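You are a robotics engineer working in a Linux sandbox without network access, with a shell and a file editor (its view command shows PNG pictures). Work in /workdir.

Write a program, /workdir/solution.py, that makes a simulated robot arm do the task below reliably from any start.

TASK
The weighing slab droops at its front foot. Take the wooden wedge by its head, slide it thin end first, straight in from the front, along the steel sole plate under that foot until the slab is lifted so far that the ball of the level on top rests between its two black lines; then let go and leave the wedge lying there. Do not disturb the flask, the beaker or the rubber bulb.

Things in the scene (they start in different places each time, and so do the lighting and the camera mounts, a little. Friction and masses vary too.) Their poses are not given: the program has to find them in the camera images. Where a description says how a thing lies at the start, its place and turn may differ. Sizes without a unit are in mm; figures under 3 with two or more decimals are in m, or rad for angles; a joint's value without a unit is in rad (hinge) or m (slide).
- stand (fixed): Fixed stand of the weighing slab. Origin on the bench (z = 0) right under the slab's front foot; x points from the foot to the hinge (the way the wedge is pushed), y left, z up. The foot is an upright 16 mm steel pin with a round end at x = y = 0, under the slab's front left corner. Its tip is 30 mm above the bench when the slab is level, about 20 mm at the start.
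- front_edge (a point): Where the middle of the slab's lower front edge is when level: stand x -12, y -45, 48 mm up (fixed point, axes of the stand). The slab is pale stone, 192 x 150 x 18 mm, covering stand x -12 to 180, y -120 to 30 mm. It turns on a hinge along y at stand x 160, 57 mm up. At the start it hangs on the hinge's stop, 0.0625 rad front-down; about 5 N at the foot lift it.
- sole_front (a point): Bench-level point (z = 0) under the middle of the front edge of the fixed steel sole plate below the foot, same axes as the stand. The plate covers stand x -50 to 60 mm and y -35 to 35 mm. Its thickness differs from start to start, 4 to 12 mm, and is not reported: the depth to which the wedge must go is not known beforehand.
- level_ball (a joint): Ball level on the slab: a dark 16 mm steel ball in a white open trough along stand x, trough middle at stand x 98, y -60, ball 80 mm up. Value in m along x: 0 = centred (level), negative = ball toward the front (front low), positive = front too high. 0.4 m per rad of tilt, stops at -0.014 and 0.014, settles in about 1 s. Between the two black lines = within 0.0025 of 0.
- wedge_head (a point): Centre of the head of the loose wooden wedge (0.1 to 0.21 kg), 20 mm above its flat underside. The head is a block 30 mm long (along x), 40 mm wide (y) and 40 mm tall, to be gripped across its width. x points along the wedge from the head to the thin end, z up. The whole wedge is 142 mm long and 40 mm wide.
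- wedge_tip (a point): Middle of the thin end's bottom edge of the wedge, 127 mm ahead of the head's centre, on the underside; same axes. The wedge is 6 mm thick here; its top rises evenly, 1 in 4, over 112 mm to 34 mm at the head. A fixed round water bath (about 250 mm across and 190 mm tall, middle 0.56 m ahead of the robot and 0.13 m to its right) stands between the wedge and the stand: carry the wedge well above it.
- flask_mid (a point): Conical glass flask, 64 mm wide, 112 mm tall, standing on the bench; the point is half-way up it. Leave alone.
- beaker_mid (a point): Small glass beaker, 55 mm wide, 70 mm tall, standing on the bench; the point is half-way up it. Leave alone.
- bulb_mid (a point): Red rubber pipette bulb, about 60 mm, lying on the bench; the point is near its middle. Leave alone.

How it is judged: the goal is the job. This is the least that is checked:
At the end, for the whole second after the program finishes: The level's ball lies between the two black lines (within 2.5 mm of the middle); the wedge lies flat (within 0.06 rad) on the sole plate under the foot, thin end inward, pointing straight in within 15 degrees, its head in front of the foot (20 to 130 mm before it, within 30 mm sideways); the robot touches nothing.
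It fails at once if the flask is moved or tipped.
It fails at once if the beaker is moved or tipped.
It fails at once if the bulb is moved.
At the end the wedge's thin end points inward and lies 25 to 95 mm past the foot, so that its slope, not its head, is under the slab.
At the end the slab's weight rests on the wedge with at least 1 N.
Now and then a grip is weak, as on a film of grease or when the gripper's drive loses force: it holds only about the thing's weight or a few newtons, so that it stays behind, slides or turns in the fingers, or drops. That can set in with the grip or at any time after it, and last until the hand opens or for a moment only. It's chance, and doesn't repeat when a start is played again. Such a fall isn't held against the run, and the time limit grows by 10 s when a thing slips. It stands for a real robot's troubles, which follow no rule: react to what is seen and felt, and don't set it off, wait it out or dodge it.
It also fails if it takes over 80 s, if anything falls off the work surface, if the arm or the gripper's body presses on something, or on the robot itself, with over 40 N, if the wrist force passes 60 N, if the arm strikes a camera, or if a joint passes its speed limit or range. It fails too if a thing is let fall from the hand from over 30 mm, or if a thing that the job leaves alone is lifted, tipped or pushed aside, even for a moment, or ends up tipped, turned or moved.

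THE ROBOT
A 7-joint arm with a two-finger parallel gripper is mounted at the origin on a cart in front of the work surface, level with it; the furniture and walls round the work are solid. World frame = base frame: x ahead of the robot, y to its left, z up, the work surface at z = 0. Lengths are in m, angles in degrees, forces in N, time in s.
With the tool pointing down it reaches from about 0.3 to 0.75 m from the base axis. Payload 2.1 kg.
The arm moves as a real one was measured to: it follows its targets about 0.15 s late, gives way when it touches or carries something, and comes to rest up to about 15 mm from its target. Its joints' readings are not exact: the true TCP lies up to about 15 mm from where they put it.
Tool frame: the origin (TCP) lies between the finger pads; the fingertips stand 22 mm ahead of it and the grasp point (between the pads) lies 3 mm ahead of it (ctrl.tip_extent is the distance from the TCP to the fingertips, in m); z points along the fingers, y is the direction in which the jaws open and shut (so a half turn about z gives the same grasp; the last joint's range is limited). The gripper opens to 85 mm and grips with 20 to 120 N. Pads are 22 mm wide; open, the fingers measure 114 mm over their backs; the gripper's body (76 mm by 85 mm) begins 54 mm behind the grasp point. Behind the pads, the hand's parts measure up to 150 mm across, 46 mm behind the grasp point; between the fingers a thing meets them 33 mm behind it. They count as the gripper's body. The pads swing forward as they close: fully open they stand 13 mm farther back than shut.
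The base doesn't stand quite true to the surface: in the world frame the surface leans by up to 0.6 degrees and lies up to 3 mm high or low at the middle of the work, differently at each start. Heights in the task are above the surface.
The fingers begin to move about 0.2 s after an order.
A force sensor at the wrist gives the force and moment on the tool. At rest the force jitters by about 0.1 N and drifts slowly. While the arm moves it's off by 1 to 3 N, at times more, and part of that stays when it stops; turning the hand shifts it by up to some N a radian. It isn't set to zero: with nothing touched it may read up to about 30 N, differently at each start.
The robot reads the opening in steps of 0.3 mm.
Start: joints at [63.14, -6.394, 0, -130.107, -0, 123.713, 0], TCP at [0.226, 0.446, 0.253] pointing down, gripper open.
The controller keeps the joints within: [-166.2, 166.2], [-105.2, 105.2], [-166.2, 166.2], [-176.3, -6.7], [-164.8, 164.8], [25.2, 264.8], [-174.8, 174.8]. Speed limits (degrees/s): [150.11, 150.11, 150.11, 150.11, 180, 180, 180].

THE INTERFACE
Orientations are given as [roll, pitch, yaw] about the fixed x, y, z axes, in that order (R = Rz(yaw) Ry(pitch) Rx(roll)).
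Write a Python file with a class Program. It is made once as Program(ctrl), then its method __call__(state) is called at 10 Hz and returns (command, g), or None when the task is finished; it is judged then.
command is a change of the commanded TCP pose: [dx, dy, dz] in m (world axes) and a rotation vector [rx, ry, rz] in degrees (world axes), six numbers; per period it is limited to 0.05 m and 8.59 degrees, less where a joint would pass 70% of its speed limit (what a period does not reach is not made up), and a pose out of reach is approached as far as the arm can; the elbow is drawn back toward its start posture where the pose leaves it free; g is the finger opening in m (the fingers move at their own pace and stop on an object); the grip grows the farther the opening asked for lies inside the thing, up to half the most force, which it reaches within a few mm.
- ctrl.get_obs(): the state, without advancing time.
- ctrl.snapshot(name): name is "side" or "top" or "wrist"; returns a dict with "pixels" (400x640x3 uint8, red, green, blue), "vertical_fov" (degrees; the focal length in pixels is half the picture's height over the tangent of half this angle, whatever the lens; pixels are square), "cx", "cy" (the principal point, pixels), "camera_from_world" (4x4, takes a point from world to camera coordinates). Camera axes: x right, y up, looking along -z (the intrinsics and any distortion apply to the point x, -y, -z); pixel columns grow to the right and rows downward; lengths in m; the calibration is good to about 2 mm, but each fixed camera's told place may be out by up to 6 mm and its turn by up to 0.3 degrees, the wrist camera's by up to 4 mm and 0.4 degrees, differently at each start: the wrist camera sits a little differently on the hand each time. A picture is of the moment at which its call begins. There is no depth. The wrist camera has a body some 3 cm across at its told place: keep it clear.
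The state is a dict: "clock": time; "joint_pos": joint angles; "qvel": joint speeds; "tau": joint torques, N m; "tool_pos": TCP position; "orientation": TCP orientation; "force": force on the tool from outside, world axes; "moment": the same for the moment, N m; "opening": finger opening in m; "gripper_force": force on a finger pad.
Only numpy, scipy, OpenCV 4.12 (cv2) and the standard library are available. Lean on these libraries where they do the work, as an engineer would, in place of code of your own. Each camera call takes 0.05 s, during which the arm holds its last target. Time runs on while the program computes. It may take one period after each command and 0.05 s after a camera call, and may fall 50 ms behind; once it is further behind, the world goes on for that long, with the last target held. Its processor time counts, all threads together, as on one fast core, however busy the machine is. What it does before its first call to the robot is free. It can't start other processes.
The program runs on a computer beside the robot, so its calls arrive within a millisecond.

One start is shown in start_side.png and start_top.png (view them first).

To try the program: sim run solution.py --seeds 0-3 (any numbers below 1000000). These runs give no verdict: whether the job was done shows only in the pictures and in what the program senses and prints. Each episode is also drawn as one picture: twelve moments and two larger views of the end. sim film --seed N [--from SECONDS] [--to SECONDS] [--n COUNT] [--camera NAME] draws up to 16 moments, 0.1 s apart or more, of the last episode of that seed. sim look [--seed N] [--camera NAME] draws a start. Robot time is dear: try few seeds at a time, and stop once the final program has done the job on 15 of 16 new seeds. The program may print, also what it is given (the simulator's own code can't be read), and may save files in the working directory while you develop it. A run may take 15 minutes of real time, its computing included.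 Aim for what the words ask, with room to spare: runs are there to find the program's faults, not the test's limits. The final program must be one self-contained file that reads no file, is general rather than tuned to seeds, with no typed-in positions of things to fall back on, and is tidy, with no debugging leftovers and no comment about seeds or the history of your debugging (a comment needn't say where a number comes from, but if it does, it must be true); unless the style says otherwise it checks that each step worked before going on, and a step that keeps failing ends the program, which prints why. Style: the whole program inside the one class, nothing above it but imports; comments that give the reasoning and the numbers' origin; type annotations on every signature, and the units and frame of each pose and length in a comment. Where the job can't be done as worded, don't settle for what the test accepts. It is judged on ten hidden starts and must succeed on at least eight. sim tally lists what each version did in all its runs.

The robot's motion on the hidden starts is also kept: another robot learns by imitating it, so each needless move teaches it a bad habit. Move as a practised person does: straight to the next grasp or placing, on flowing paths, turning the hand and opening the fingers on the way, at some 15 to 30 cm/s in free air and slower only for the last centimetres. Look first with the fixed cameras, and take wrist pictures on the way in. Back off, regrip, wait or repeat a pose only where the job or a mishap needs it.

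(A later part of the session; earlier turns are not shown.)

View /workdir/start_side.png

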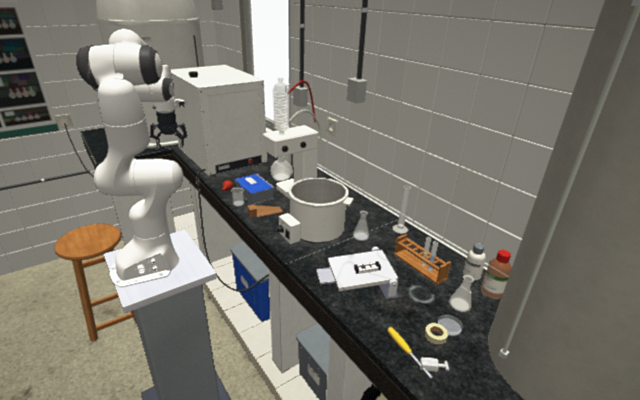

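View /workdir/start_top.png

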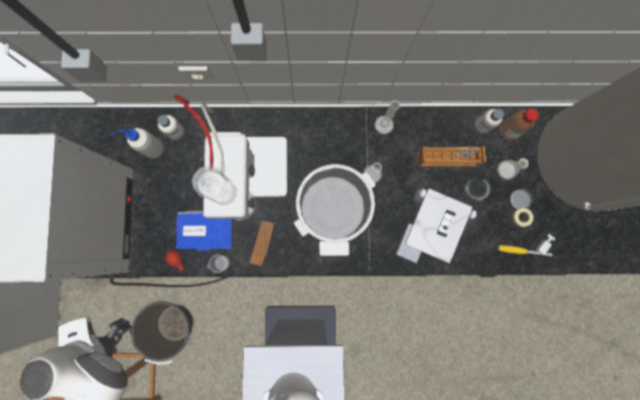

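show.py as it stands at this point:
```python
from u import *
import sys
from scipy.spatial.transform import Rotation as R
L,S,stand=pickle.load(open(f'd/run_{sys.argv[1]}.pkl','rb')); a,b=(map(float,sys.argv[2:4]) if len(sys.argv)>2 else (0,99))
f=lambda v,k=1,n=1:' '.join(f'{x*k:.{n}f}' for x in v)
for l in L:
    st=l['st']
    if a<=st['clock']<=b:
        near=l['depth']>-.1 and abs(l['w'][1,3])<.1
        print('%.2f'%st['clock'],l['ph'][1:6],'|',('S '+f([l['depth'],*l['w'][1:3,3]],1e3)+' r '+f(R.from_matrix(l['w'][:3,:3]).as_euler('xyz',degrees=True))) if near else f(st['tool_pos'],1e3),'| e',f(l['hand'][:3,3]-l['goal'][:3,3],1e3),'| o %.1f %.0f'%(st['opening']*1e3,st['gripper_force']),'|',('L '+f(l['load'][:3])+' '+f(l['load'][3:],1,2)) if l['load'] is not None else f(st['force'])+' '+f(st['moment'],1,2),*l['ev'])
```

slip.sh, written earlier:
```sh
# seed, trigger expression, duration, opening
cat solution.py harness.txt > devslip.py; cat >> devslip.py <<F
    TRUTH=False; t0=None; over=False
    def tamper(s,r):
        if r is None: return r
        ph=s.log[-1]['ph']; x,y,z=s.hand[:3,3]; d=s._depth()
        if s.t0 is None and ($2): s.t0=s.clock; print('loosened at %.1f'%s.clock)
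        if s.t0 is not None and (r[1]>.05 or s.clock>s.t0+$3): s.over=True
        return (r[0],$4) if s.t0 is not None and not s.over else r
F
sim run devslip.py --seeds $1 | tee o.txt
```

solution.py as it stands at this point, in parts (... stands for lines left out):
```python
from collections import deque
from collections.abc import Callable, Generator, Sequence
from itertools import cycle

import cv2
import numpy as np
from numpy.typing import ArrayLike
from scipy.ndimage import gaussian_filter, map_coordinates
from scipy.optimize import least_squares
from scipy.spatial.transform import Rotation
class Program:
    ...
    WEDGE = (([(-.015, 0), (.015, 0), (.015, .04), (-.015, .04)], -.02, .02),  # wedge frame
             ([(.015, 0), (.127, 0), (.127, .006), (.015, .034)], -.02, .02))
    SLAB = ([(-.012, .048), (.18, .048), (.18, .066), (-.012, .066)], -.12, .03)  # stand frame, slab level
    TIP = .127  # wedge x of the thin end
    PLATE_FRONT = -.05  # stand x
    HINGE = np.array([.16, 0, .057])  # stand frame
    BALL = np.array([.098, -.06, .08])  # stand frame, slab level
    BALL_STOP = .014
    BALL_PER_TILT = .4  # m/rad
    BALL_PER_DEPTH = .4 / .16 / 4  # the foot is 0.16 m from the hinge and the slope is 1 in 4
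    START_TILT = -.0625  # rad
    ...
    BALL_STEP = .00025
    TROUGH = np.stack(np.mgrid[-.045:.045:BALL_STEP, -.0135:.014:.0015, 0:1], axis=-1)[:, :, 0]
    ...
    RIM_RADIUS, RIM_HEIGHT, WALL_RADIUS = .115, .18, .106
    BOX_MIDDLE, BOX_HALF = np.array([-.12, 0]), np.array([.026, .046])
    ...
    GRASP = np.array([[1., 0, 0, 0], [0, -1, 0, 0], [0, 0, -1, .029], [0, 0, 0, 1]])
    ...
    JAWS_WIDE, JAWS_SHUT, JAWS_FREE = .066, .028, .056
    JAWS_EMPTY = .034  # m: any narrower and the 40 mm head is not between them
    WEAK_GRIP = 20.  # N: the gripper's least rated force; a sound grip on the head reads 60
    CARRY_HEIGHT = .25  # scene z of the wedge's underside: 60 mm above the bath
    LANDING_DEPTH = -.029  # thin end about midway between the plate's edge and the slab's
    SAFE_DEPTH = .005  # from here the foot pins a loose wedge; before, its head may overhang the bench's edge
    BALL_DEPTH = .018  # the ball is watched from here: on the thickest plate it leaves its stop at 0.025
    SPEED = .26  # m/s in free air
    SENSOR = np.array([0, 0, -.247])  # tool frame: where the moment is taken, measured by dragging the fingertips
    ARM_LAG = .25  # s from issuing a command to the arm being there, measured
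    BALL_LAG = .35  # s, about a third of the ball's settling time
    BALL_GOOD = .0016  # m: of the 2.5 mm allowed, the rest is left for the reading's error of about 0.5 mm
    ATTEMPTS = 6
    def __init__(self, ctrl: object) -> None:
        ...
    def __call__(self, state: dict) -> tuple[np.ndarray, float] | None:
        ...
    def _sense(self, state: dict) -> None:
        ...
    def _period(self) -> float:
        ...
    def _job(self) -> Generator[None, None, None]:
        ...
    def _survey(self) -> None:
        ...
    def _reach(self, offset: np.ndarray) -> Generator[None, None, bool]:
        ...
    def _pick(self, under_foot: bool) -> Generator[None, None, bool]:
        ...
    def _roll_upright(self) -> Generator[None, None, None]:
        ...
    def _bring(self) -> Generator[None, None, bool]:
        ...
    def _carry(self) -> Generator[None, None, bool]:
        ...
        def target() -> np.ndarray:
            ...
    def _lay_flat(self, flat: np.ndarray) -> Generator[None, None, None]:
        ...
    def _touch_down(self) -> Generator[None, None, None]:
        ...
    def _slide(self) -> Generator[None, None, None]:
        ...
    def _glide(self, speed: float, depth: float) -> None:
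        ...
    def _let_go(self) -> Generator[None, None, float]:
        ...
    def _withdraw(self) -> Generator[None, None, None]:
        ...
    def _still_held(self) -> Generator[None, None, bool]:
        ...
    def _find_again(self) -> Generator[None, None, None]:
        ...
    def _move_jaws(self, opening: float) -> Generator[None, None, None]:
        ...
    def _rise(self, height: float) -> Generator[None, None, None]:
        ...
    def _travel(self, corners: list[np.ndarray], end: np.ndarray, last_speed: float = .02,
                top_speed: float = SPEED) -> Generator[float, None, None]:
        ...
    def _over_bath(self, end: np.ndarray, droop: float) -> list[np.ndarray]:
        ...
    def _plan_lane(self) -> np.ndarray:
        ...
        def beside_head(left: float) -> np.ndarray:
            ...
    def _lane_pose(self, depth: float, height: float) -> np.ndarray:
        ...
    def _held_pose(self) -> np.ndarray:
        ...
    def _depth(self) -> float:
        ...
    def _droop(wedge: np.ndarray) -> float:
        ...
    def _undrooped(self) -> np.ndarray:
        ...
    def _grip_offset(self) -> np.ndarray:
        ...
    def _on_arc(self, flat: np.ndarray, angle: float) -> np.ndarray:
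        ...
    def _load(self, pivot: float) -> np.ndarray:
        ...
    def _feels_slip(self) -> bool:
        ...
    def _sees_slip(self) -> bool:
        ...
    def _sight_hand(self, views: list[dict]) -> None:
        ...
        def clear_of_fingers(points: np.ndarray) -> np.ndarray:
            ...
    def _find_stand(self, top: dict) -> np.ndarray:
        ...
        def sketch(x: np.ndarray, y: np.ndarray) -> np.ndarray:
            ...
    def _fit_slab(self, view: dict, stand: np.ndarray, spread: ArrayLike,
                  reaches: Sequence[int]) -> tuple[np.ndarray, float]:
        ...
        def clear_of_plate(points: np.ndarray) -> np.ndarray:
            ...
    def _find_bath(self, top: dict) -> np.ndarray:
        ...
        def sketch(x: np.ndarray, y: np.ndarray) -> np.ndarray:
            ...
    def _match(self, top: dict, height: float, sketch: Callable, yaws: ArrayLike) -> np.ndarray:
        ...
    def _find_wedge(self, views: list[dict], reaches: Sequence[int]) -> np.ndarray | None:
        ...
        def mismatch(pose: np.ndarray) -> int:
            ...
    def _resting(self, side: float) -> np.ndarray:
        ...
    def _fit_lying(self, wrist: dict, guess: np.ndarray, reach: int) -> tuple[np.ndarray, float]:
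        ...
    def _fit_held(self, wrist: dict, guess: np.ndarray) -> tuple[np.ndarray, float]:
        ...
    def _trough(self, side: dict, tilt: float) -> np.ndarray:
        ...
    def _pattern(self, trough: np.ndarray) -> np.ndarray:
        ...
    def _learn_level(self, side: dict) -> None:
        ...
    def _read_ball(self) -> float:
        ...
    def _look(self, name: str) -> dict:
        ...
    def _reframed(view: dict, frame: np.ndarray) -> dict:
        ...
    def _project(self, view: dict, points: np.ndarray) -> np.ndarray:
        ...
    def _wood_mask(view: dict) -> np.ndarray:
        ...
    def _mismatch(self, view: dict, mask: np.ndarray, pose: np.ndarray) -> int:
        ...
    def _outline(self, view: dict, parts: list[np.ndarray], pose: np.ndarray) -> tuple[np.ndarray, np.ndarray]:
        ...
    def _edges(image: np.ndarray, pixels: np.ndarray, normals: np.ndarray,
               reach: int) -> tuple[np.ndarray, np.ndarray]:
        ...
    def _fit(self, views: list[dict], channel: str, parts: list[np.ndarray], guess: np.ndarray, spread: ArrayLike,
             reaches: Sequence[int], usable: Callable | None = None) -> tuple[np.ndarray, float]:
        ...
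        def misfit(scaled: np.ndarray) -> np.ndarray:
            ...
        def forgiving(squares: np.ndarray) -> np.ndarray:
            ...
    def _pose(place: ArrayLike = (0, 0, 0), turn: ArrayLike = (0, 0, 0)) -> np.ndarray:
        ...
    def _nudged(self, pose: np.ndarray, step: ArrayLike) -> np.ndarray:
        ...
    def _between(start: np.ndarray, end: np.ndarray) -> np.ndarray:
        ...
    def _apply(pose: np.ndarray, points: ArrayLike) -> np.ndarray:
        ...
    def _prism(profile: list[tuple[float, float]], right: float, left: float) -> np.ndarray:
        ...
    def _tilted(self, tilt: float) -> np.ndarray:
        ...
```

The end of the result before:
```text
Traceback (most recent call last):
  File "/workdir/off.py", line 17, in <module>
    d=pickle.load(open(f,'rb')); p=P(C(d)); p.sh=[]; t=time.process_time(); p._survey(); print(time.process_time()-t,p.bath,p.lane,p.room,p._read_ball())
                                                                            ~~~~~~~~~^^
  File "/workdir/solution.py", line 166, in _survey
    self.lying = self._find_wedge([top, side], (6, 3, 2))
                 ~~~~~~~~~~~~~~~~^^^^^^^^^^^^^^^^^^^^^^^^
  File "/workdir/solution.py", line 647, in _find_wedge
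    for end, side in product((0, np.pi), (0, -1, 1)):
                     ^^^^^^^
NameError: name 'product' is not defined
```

```bash
cd /workdir; sed -i 's/^from itertools import cycle/from itertools import cycle, product/' solution.py; OMP_NUM_THREADS=1 python off.py
```

```text
0.728422255 [ 0.596 -0.128] [-0.01   0.192  0.192] 0.010066703724904931 -0.014
0.6055672139999999 [ 0.588 -0.124] [-0.01  0.    0.  ] 0.011774475205974466 -0.014
0.4549704220000006 [ 0.596 -0.132] [0. 0. 0.] 0.016556426543375635 -0.014
0 [1.0, 0.82] 8 [0.4489 0.0777 0.0022] 18 1 [7010, 7141, 7273]
1 [1.0, 0.95] 8 [0.4158 0.0969 0.004 ] -9 1 [7285, 7426, 7539]
2 [1.0, 0.89] 8 [0.4527 0.0838 0.0021] -24 1 [7159, 7286, 7421]
3 [1.0, 0.89] 8 [0.4387 0.0435 0.0037] 8 1 [7152, 7298, 7423]
4 [1.0, 0.82] 8 [0.4438 0.13   0.0049] -22 1 [6657, 6775, 6926]
5 [1.0, 0.73] 8 [ 0.4491  0.0842 -0.    ] -4 1 [6725, 6826, 6994]
6 [0.96, 0.93] 8 [0.4223 0.0479 0.0054] -26 1 [6958, 7080, 7184]
7 [0.96, 0.96] 8 [0.4183 0.059  0.0002] -5 1 [6720, 6847, 6993]
8 [0.96, 0.81] 8 [0.4322 0.0585 0.0032] -17 1 [7036, 7153, 7320]
9 [0.98, 0.93] 8 [0.4461 0.0332 0.0043] 17 1 [6797, 6928, 7068]
10 [0.96, 0.89] 8 [0.4185 0.0345 0.0021] 8 1 [6892, 7009, 7171]
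11 [1.0, 0.8] 8 [ 0.4365  0.0491 -0.0002] 7 1 [6967, 7089, 7238]
12 [1.0, 0.89] 8 [0.4271 0.1112 0.0046] -25 1 [6915, 7055, 7157]
13 [1.0, 0.8] 8 [0.4528 0.0632 0.0024] -22 1 [7014, 7144, 7276]
14 [0.98, 0.88] 8 [0.4416 0.0253 0.0032] 11 1 [6754, 6871]
15 [1.0, 0.84] 8 [0.4457 0.0865 0.0023] 2 1 [6732, 6871, 6934]
16 [1.0, 0.89] 8 [0.4444 0.055  0.0026] -18 1 [6911, 7031, 7180]
17 [0.96, 0.93] 8 [0.4187 0.0633 0.0024] -22 1 [7360, 7481, 7553]
18 [1.0, 0.82] 8 [0.4375 0.0563 0.0065] 11 1 [7108, 7237, 7359]
19 [1.0, 0.87] 8 [0.4457 0.1103 0.0023] -6 1 [7032, 7150, 7265]
20 [1.0, 0.91] 8 [0.4312 0.0873 0.0051] -10 1 [6568, 6703, 6839]
21 [1.0, 0.76] 8 [ 0.4373  0.0308 -0.0015] -6 1 [6773, 6901, 7040]
22 [0.98, 0.91] 8 [0.4347 0.0779 0.0014] -2 1 [6691, 6792, 6957]
23 [1.0, 0.86] 8 [0.4338 0.0539 0.0028] 5 1 [7050, 7190, 7316]
24 [1.0, 0.95] 8 [0.4487 0.0607 0.0047] 22 1 [6861, 6982, 7123]
25 [1.0, 0.71] 8 [0.4239 0.0478 0.005 ] 22 1 [6610, 6735, 6842]
26 [1.0, 0.78] 8 [0.4395 0.0418 0.001 ] -3 1 [6891, 7028]
27 [1.0, 0.91] 8 [0.4251 0.0937 0.0027] -16 1 [6930, 7053, 7190]
28 [0.98, 0.86] 8 [0.4458 0.0629 0.0026] 8 1 [6749, 6872, 7013]
29 [1.0, 0.87] 8 [0.4278 0.0694 0.003 ] 24 1 [6881, 6999, 7151]
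30 [1.0, 0.87] 8 [0.4201 0.0513 0.0027] -17 1 [7162, 7315, 7424]
31 [1.0, 0.84] 8 [ 0.4244  0.0661 -0.001 ] 10 1 [6710, 6824, 6966]
32 [0.93, 0.83] 8 [0.4435 0.0536 0.003 ] -20 1 [6677, 6805, 6949]
33 [0.98, 0.89] 8 [0.439  0.0591 0.0037] -21 1 [6570, 6687, 6842]
34 [0.98, 0.91] 8 [0.449  0.0877 0.0088] 13 1 [6650, 6773, 6855]
35 [0.96, 0.91] 8 [0.4499 0.0695 0.0042] 24 1 [6683, 6806, 6868]
```

```bash
cd /workdir; bash slip.sh 10 "ph=='_carry' and z>.03" 99 .0416;  bash slip.sh 11 "ph=='_carry'" 99 .0412; bash slip.sh 12 "ph=='_slide' and d>.02" 99 .0412
```

```text
seed 10: ran (23.22 s, 0.47 s of it while the program computed)
  peaks (forces smoothed over 0.04 s; joint_speed as a share of its limit): {'wrist_N': 14.22, 'joint_speed': 0.38}
  printed:
    loosened at 4.2
    The wedge slipped in the fingers.
    The wedge slipped in the fingers.
    The wedge slipped in the fingers.
    release t=20.0 depth 59 head [-68.   0.   9.] [0.1 0.1 0.2] droop 0.3 lane [0. 0. 0.]
    Done: the ball rests +0.3 mm from the middle.
    end t=21.7
    log 392281
seed 10 drawn, picture: /workdir/pics/film_21_10.png
1 run
seed 11: ran (20.73 s, 1.03 s of it while the program computed)
  peaks (forces smoothed over 0.04 s; joint_speed as a share of its limit): {'wrist_N': 9.24, 'joint_speed': 0.36}
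  printed:
    loosened at 4.3
    The wedge slipped in the fingers.
    release t=17.5 depth 80 head [-47. -13.   4.] [ 0.1 -0.4  3.3] droop -0.8 lane [-10.   0.   3.]
    Done: the ball rests +0.0 mm from the middle.
    end t=19.2
    log 290228
seed 11 drawn, picture: /workdir/pics/film_22_11.png
1 run
seed 12: ran (17.6 s, 0.65 s of it while the program computed)
  peaks (forces smoothed over 0.04 s; joint_speed as a share of its limit): {'wrist_N': 8.48, 'joint_speed': 0.36}
  printed:
    loosened at 9.4
    The grip slipped while sliding.
    release t=9.7 depth 29 head [-98.   0.   5.] [0.3 0.  0.7] droop -0.6 lane [0. 0. 0.]
    The ball rests -14.0 mm from the middle: gripping again.
    release t=14.4 depth 65 head [-62.  -1.   6.] [-0.  -0.8 -0. ] droop -2.4 lane [0. 0. 0.]
    Done: the ball rests +1.2 mm from the middle.
    end t=16.1
    log 355669
seed 12 drawn, picture: /workdir/pics/film_23_12.png
1 run
```

```bash
cd /workdir; python show.py 392281 4.2 17 | cut -c1-170 | awk 'NR%2==0 || /still|lay_f/'; python show.py 355669 9.4 12 | cut -c1-170;  sim film --seed 10 --from 4 --to 14 --n 16 --camera wrist
```

```text
4.38 carry | 432.6 30.3 74.8 | e 9.1 -0.2 -98.1 | o 39.3 61 | 2.2 8.5 1.5 -0.30 0.19 -0.12 fit1 [-1.2  2.1 27.9] [-1.8 -0. ] 0.94
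4.53 still | 429.8 32.3 120.8 | e 6.4 2.5 -91.0 | o 41.4 0 | 1.0 8.5 5.5 -0.28 0.14 -0.12
4.63 still | 426.4 32.9 152.5 | e 3.1 3.0 -59.3 | o 41.7 0 | 1.3 7.6 4.1 -0.31 0.22 -0.13
4.73 still | 424.6 33.5 189.7 | e 1.3 3.7 -22.1 | o 41.7 0 | 2.5 8.3 4.9 -0.27 0.17 -0.15
4.83 move_ | 423.7 33.5 220.5 | e 0.4 3.6 8.7 | o 41.7 0 | 2.9 9.1 10.1 -0.26 0.17 -0.15 fit1 [-21.   -0.4  32.5] [-52.9  -0. ] 0.05
5.08 move_ | 420.5 30.7 220.0 | e -2.8 0.8 8.2 | o 41.7 0 | 2.0 8.4 4.3 -0.30 0.22 -0.16
5.28 find_ | 423.8 30.5 211.7 | e 2.3 0.0 -2.7 | o 55.9 0 | 1.9 8.5 4.7 -0.27 0.15 -0.16
5.48 find_ | 426.2 30.2 210.5 | e 4.6 -0.2 -3.9 | o 65.8 0 | 2.3 9.1 4.9 -0.28 0.15 -0.16
5.68 reach | 426.3 29.5 210.7 | e 4.7 -1.1 2.4 | o 66.1 0 | 1.8 8.8 5.0 -0.27 0.15 -0.18 fit1 [426.5  19.    2.7] [-0.  10.7] 1.00 fit1 [431.3  -0.6  19.3] [ 0.  12.1] 0.
6.14 reach | 425.9 28.4 210.2 | e 2.6 1.9 60.2 | o 66.1 0 | 2.2 8.8 5.6 -0.27 0.10 -0.18 fit1 [426.3  19.    2.5] [-0.  10.7] 1.00
6.44 reach | 416.9 25.3 162.4 | e -8.1 2.8 78.7 | o 66.1 0 | 0.7 7.9 5.6 -0.28 0.19 -0.16 fit1 [426.6  21.2   1.9] [-0.  10.9] 1.00
6.74 reach | 418.5 21.5 88.1 | e -7.7 -0.6 43.4 | o 66.1 0 | 1.9 8.9 3.9 -0.27 0.09 -0.13
6.94 reach | 419.3 19.5 52.9 | e -7.3 -2.9 20.3 | o 66.1 0 | 1.9 8.3 5.5 -0.30 0.09 -0.11
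7.14 move_ | 421.6 19.8 29.9 | e -5.2 -3.1 -0.8 | o 66.1 0 | 2.4 8.0 3.5 -0.28 0.12 -0.11
7.34 move_ | 426.6 21.7 26.3 | e -0.1 -1.3 -4.5 | o 66.1 0 | 1.6 8.8 5.4 -0.28 0.13 -0.11
7.54 move_ | 428.9 22.7 27.4 | e 2.2 -0.2 -3.3 | o 40.0 59 | 3.1 9.2 3.7 -0.20 -0.08 -0.09
7.84 carry | 429.2 22.5 27.8 | e 2.5 -0.6 -31.4 | o 39.3 68 | 1.7 8.5 4.5 -0.36 0.16 -0.09 fit1 [ 0.4  2.1 28.1] [-0.1 -0. ] 0.93
8.14 still | 436.1 24.0 42.9 | e 9.0 -0.9 -91.3 | o 39.3 61 | 1.5 9.9 1.2 -0.33 0.21 -0.12 fit1 [-2.   2.1 28.7] [-4.7 -0. ] 0.94
8.29 still | 437.7 26.8 75.5 | e 10.6 2.0 -58.7 | o 39.3 61 | 1.6 9.2 2.7 -0.31 0.19 -0.11
8.39 still | 436.1 28.2 105.5 | e 9.0 3.3 -28.7 | o 39.3 61 | 1.2 10.2 2.7 -0.32 0.22 -0.10
8.64 bring | 428.7 27.7 146.2 | e 1.0 2.6 40.5 | o 39.3 61 | 1.1 8.9 5.4 -0.35 0.21 -0.11
8.84 bring | 423.3 26.0 127.7 | e -5.1 0.7 55.2 | o 39.3 61 | 1.3 9.2 4.1 -0.33 0.23 -0.11
9.04 bring | 421.8 24.4 83.4 | e -6.9 -1.1 31.7 | o 39.3 61 | 1.5 9.4 1.4 -0.33 0.31 -0.11
9.24 bring | 423.1 24.5 54.5 | e -5.8 -1.1 11.5 | o 39.3 61 | 1.8 8.7 2.3 -0.30 0.33 -0.13
9.44 move_ | 425.0 24.8 44.0 | e -3.9 -0.8 1.8 | o 39.3 61 | 1.6 8.4 2.5 -0.31 0.37 -0.12
9.64 move_ | 427.7 25.2 43.4 | e -1.2 -0.4 1.2 | o 39.3 61 | 1.8 9.2 2.8 -0.32 0.35 -0.12
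9.84 reach | 430.9 25.5 45.0 | e 0.8 1.4 5.8 | o 55.9 0 | 1.8 8.9 5.1 -0.29 0.24 -0.13 fit1 [428.9  21.7   0.5] [-0.  11.8] 1.00
10.09 reach | 431.1 25.6 44.0 | e 2.2 3.9 14.4 | o 55.9 0 | 0.9 8.5 5.6 -0.32 0.23 -0.13
10.29 move_ | 430.7 25.9 33.0 | e 1.8 4.2 3.5 | o 66.1 0 | 2.0 9.0 5.4 -0.29 0.18 -0.11
10.49 move_ | 432.7 24.1 25.6 | e 3.8 2.4 -3.9 | o 52.9 0 | 2.5 8.5 4.5 -0.30 0.15 -0.11
10.69 still | 433.2 18.1 26.8 | e 4.2 -3.5 -8.8 | o 39.7 61 | 2.1 8.3 5.0 -0.46 -0.17 -0.19 fit1 [-1.8  0.5 33.6] [-2.6 -0. ] 0.57 fit1 [-4.5  2.6 26.2] [-0.9 -0. ] 0.93
10.89 still | 433.0 18.2 26.8 | e 4.1 -3.4 -8.8 | o 39.7 61 | 2.0 7.8 6.2 -0.49 -0.20 -0.21
10.99 still | 433.1 18.4 27.3 | e 4.2 -3.3 -8.2 | o 39.7 61 | 2.6 8.4 4.6 -0.42 -0.15 -0.16
11.24 bring | 430.3 20.6 29.4 | e -2.5 -4.5 0.2 | o 39.7 62 | 1.8 8.6 2.9 -0.33 0.21 -0.09
11.44 move_ | 430.1 23.4 29.5 | e -2.7 -1.7 0.3 | o 39.7 62 | 1.4 8.7 2.8 -0.32 0.19 -0.10
11.64 move_ | 430.1 24.8 29.5 | e -2.7 -0.3 0.3 | o 52.9 0 | 1.8 8.8 4.9 -0.29 0.14 -0.09
11.89 move_ | 430.7 24.8 29.7 | e 0.6 0.1 0.2 | o 55.9 0 | 1.7 8.7 4.8 -0.30 0.12 -0.09
12.09 move_ | 432.5 25.1 30.3 | e 2.4 0.3 0.8 | o 42.7 0 | 2.0 8.8 4.9 -0.29 0.12 -0.11
12.29 carry | 432.4 25.4 30.7 | e 2.3 0.7 -4.8 | o 39.7 60 | 1.7 8.4 5.4 -0.38 0.18 -0.12 fit1 [-7.2  2.9 30.2] [-0.3 -0. ] 0.91 fit1 [-7.2  2.9 30.2] [-0.3 -0. ] 0.90
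12.64 carry | 432.6 25.5 31.0 | e 2.4 -0.2 -63.0 | o 39.7 59 | 1.8 8.5 1.8 -0.30 0.27 -0.09 fit1 [-7.3  2.9 30.2] [-0.5 -0. ] 0.90
12.94 carry | 438.9 27.4 74.1 | e 8.2 -0.5 -97.9 | o 39.7 60 | 3.4 8.2 2.3 -0.31 0.17 -0.10 fit1 [-7.3  2.9 30.1] [-0.4 -0. ] 0.90
13.24 carry | 429.0 30.6 165.4 | e 0.8 15.5 -82.1 | o 39.7 60 | 2.5 9.0 3.6 -0.30 0.24 -0.12 fit1 [-7.2  2.9 30.1] [-0.4 -0. ] 0.90
13.54 carry | 424.0 22.3 243.6 | e 8.7 73.8 -35.1 | o 39.7 60 | 2.6 9.6 4.7 -0.12 0.22 -0.16 fit1 [-7.2  3.  30.1] [-0.4 -0. ] 0.89
13.84 carry | 415.7 -46.0 282.6 | e 15.4 82.0 3.6 | o 39.7 60 | 2.9 7.4 2.4 -0.31 0.30 -0.23 fit2 [-15.4 -12.4  28.6] [-0.3 -0.2] 0.82
14.14 carry | 401.5 -123.6 281.5 | e 17.9 88.1 23.7 | o 39.7 60 | 2.8 8.8 3.2 -0.18 0.28 -0.27 fit2 [-17.9 -11.   28. ] [-0.3 -0.3] 0.89
14.44 carry | S -91.6 82.1 237.6 r 0.7 -0.3 5.5 | e 1.5 57.0 69.3 | o 39.7 60 | 1.4 7.9 3.7 -0.32 0.40 -0.30 fit1 [-7.2  3.  30.3] [-1.1 -0. ] 0.86
14.74 carry | S -60.5 37.2 180.5 r -0.3 0.2 -0.8 | e -1.3 31.7 82.1 | o 39.7 60 | 1.8 8.4 2.8 -0.20 0.28 -0.32 fit2 [-18.6 -10.1  29.4] [-0.3 -0.7] 0.91
15.04 carry | S -45.5 11.6 107.8 r -1.1 0.4 -2.0 | e -3.3 18.0 58.2 | o 39.7 60 | 3.3 8.8 2.0 -0.16 0.23 -0.31 fit2 [-19.8  -9.3  28.9] [-0.3 -0.7] 0.90
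15.34 carry | S -37.3 -4.6 52.1 r -0.9 0.3 -2.0 | e -9.0 2.2 28.6 | o 39.7 60 | 1.5 8.3 2.2 -0.15 0.28 -0.31 fit1 [-7.3  2.9 30.3] [-0.4 -0. ] 0.90
15.64 touch | S -32.6 -4.5 24.7 r -0.8 0.3 -1.7 | e -5.1 -0.5 6.0 | o 39.7 60 | L -0.2 -0.1 0.3 0.11 0.00 0.01
15.84 touch | S -30.3 -2.9 18.9 r -0.6 0.2 -1.4 | e -2.2 -0.8 4.2 | o 39.7 60 | L 0.5 0.3 0.4 -0.03 0.18 -0.03
16.04 touch | S -29.5 -2.0 15.5 r -0.2 0.1 -0.8 | e -1.1 -0.7 4.8 | o 39.7 60 | L 0.4 0.2 0.6 -0.06 0.17 -0.02
16.24 touch | S -29.4 -1.4 11.9 r -0.0 0.0 -0.4 | e -0.6 -0.3 5.2 | o 39.7 60 | L 0.3 0.1 0.3 -0.05 0.11 -0.01
16.44 slide | S -28.6 -0.9 8.4 r 0.1 -0.1 -0.2 | e -2.0 1.6 1.4 | o 39.7 60 | L -1.1 0.1 3.2 -0.08 -0.02 -0.03 fit1 [-7.2  2.9 30.3] [-0.1 -0. ] 0.91
16.74 slide | S -24.6 -0.2 8.5 r 0.3 -0.6 -0.1 | e -12.8 11.6 0.3 | o 39.7 60 | L -1.0 0.0 0.2 -0.04 -0.18 -0.00 fit1 [-7.3  3.  30.1] [-0.4 -0. ] 0.90
9.40 slide | S 21.9 -0.1 4.8 r 0.1 -0.9 1.1 | e -9.2 6.4 1.3 | o 39.3 62 | L -0.5 0.0 1.2 -0.04 0.01 -0.01 fit1 [-1.6  0.1 32.5] [ 0.8 -0. ] 0.93
9.55 slide | S 25.2 -0.0 5.4 r 0.2 -0.1 0.9 | e -8.2 5.9 2.0 | o 39.3 62 | L -4.7 0.3 3.3 -0.12 0.01 0.01 ball -14.0
9.70 move_ | S 29.1 0.2 5.5 r 0.3 0.0 0.7 | e -4.3 3.9 2.0 | o 41.0 0 | L -0.6 0.1 1.1 0.01 0.06 0.00 ball -14.0
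9.85 move_ | S 38.3 0.1 5.4 r 0.2 -0.5 0.5 | e 3.4 -0.5 2.0 | o 41.4 0 | L -0.0 0.3 1.9 0.00 0.12 -0.02
9.95 move_ | S 40.0 0.1 4.1 r 0.1 -0.4 0.5 | e 5.0 -1.3 0.7 | o 41.4 0 | L 0.1 0.3 2.1 -0.02 0.13 -0.02
10.05 let_g | S 39.6 -0.2 3.1 r 0.1 -0.3 0.4 | e 4.5 -1.3 -0.2 | o 54.2 0 | L 0.3 0.1 1.6 -0.04 0.18 -0.02 ball -14.0
10.20 let_g | S 39.6 -0.8 2.9 r 0.1 -0.3 0.4 | e 4.2 -1.8 -0.4 | o 55.9 0 | L 0.2 0.1 1.5 -0.04 0.12 -0.00 ball -14.0
10.35 reach | S 39.7 -0.7 2.8 r 0.1 -0.3 0.4 | e 11.5 -7.0 1.4 | o 55.9 0 | L 0.2 0.1 1.8 -0.04 0.17 -0.02 ball -14.0 fit1 [ 434.1 -320.3   11.7] [  0.  -26.2] 0.98
10.55 reach | S 39.6 -0.6 2.7 r 0.1 -0.3 0.4 | e 11.8 -7.1 1.3 | o 55.9 0 | L 0.2 0.2 1.7 -0.06 0.18 -0.03
10.65 move_ | S 36.6 -1.0 0.9 r 0.0 0.1 0.8 | e 9.3 -6.1 -0.4 | o 55.9 0 | L 0.2 -0.0 2.1 -0.00 0.13 -0.01
10.75 move_ | S 29.8 -1.2 -3.0 r -0.0 0.7 1.1 | e 3.7 -3.2 -4.4 | o 55.9 0 | L 0.3 -0.7 1.3 0.23 0.18 0.05
10.85 move_ | S 26.3 -1.2 -4.6 r 0.0 1.1 1.4 | e 0.9 -1.6 -6.1 | o 55.9 0 | L 0.3 -0.2 1.2 0.06 0.13 0.00
10.95 move_ | S 25.1 -0.9 -3.8 r 0.1 1.1 1.5 | e 0.0 -0.8 -5.4 | o 42.7 0 | L 0.1 0.3 1.6 -0.08 0.10 -0.03
11.05 move_ | S 23.4 -0.4 -2.8 r 0.1 1.1 1.7 | e -1.2 0.5 -4.4 | o 39.3 61 | L 1.3 0.0 -2.2 -0.12 0.09 -0.01
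11.15 slide | S 23.4 -0.2 6.2 r 0.3 -0.5 1.9 | e -7.5 3.8 -3.8 | o 39.3 61 | L 0.6 -0.5 -2.5 -0.02 -0.07 0.01 fit1 [ 1.   0.1 24. ] [ 2.4 -0. ] 0.93 ball -14.0 ball -14.0
11.40 slide | S 22.4 -0.0 6.4 r 0.4 -0.5 2.1 | e -12.7 6.7 -3.3 | o 39.3 61 | L -0.6 -0.3 -1.9 -0.03 -0.08 -0.02 ball -14.0
11.55 slide | S 22.4 0.6 6.4 r 0.4 -0.5 2.2 | e -16.8 9.6 -3.0 | o 39.3 61 | L -0.3 -0.2 -1.7 -0.07 0.07 -0.02 ball -14.0
11.70 slide | S 23.1 1.1 6.8 r 0.4 -0.6 2.3 | e -20.2 12.2 -2.4 | o 39.3 61 | L -2.0 -0.3 -4.0 -0.14 -0.04 -0.04 fit1 [ 0.9  0.1 24. ] [ 2.2 -0. ] 0.93
11.85 slide | S 24.1 1.3 7.0 r 0.4 -0.6 2.4 | e -23.1 14.1 -1.7 | o 39.3 61 | L -3.5 -0.2 -5.0 -0.03 -0.04 -0.01 ball -14.0
12.00 slide | S 28.0 1.8 6.6 r 0.4 -0.8 2.5 | e -22.4 14.7 -1.7 | o 39.3 61 | L -3.3 -0.1 -4.7 0.00 0.12 0.00 ball -14.0
picture: /workdir/pics/part_0_10.png
```

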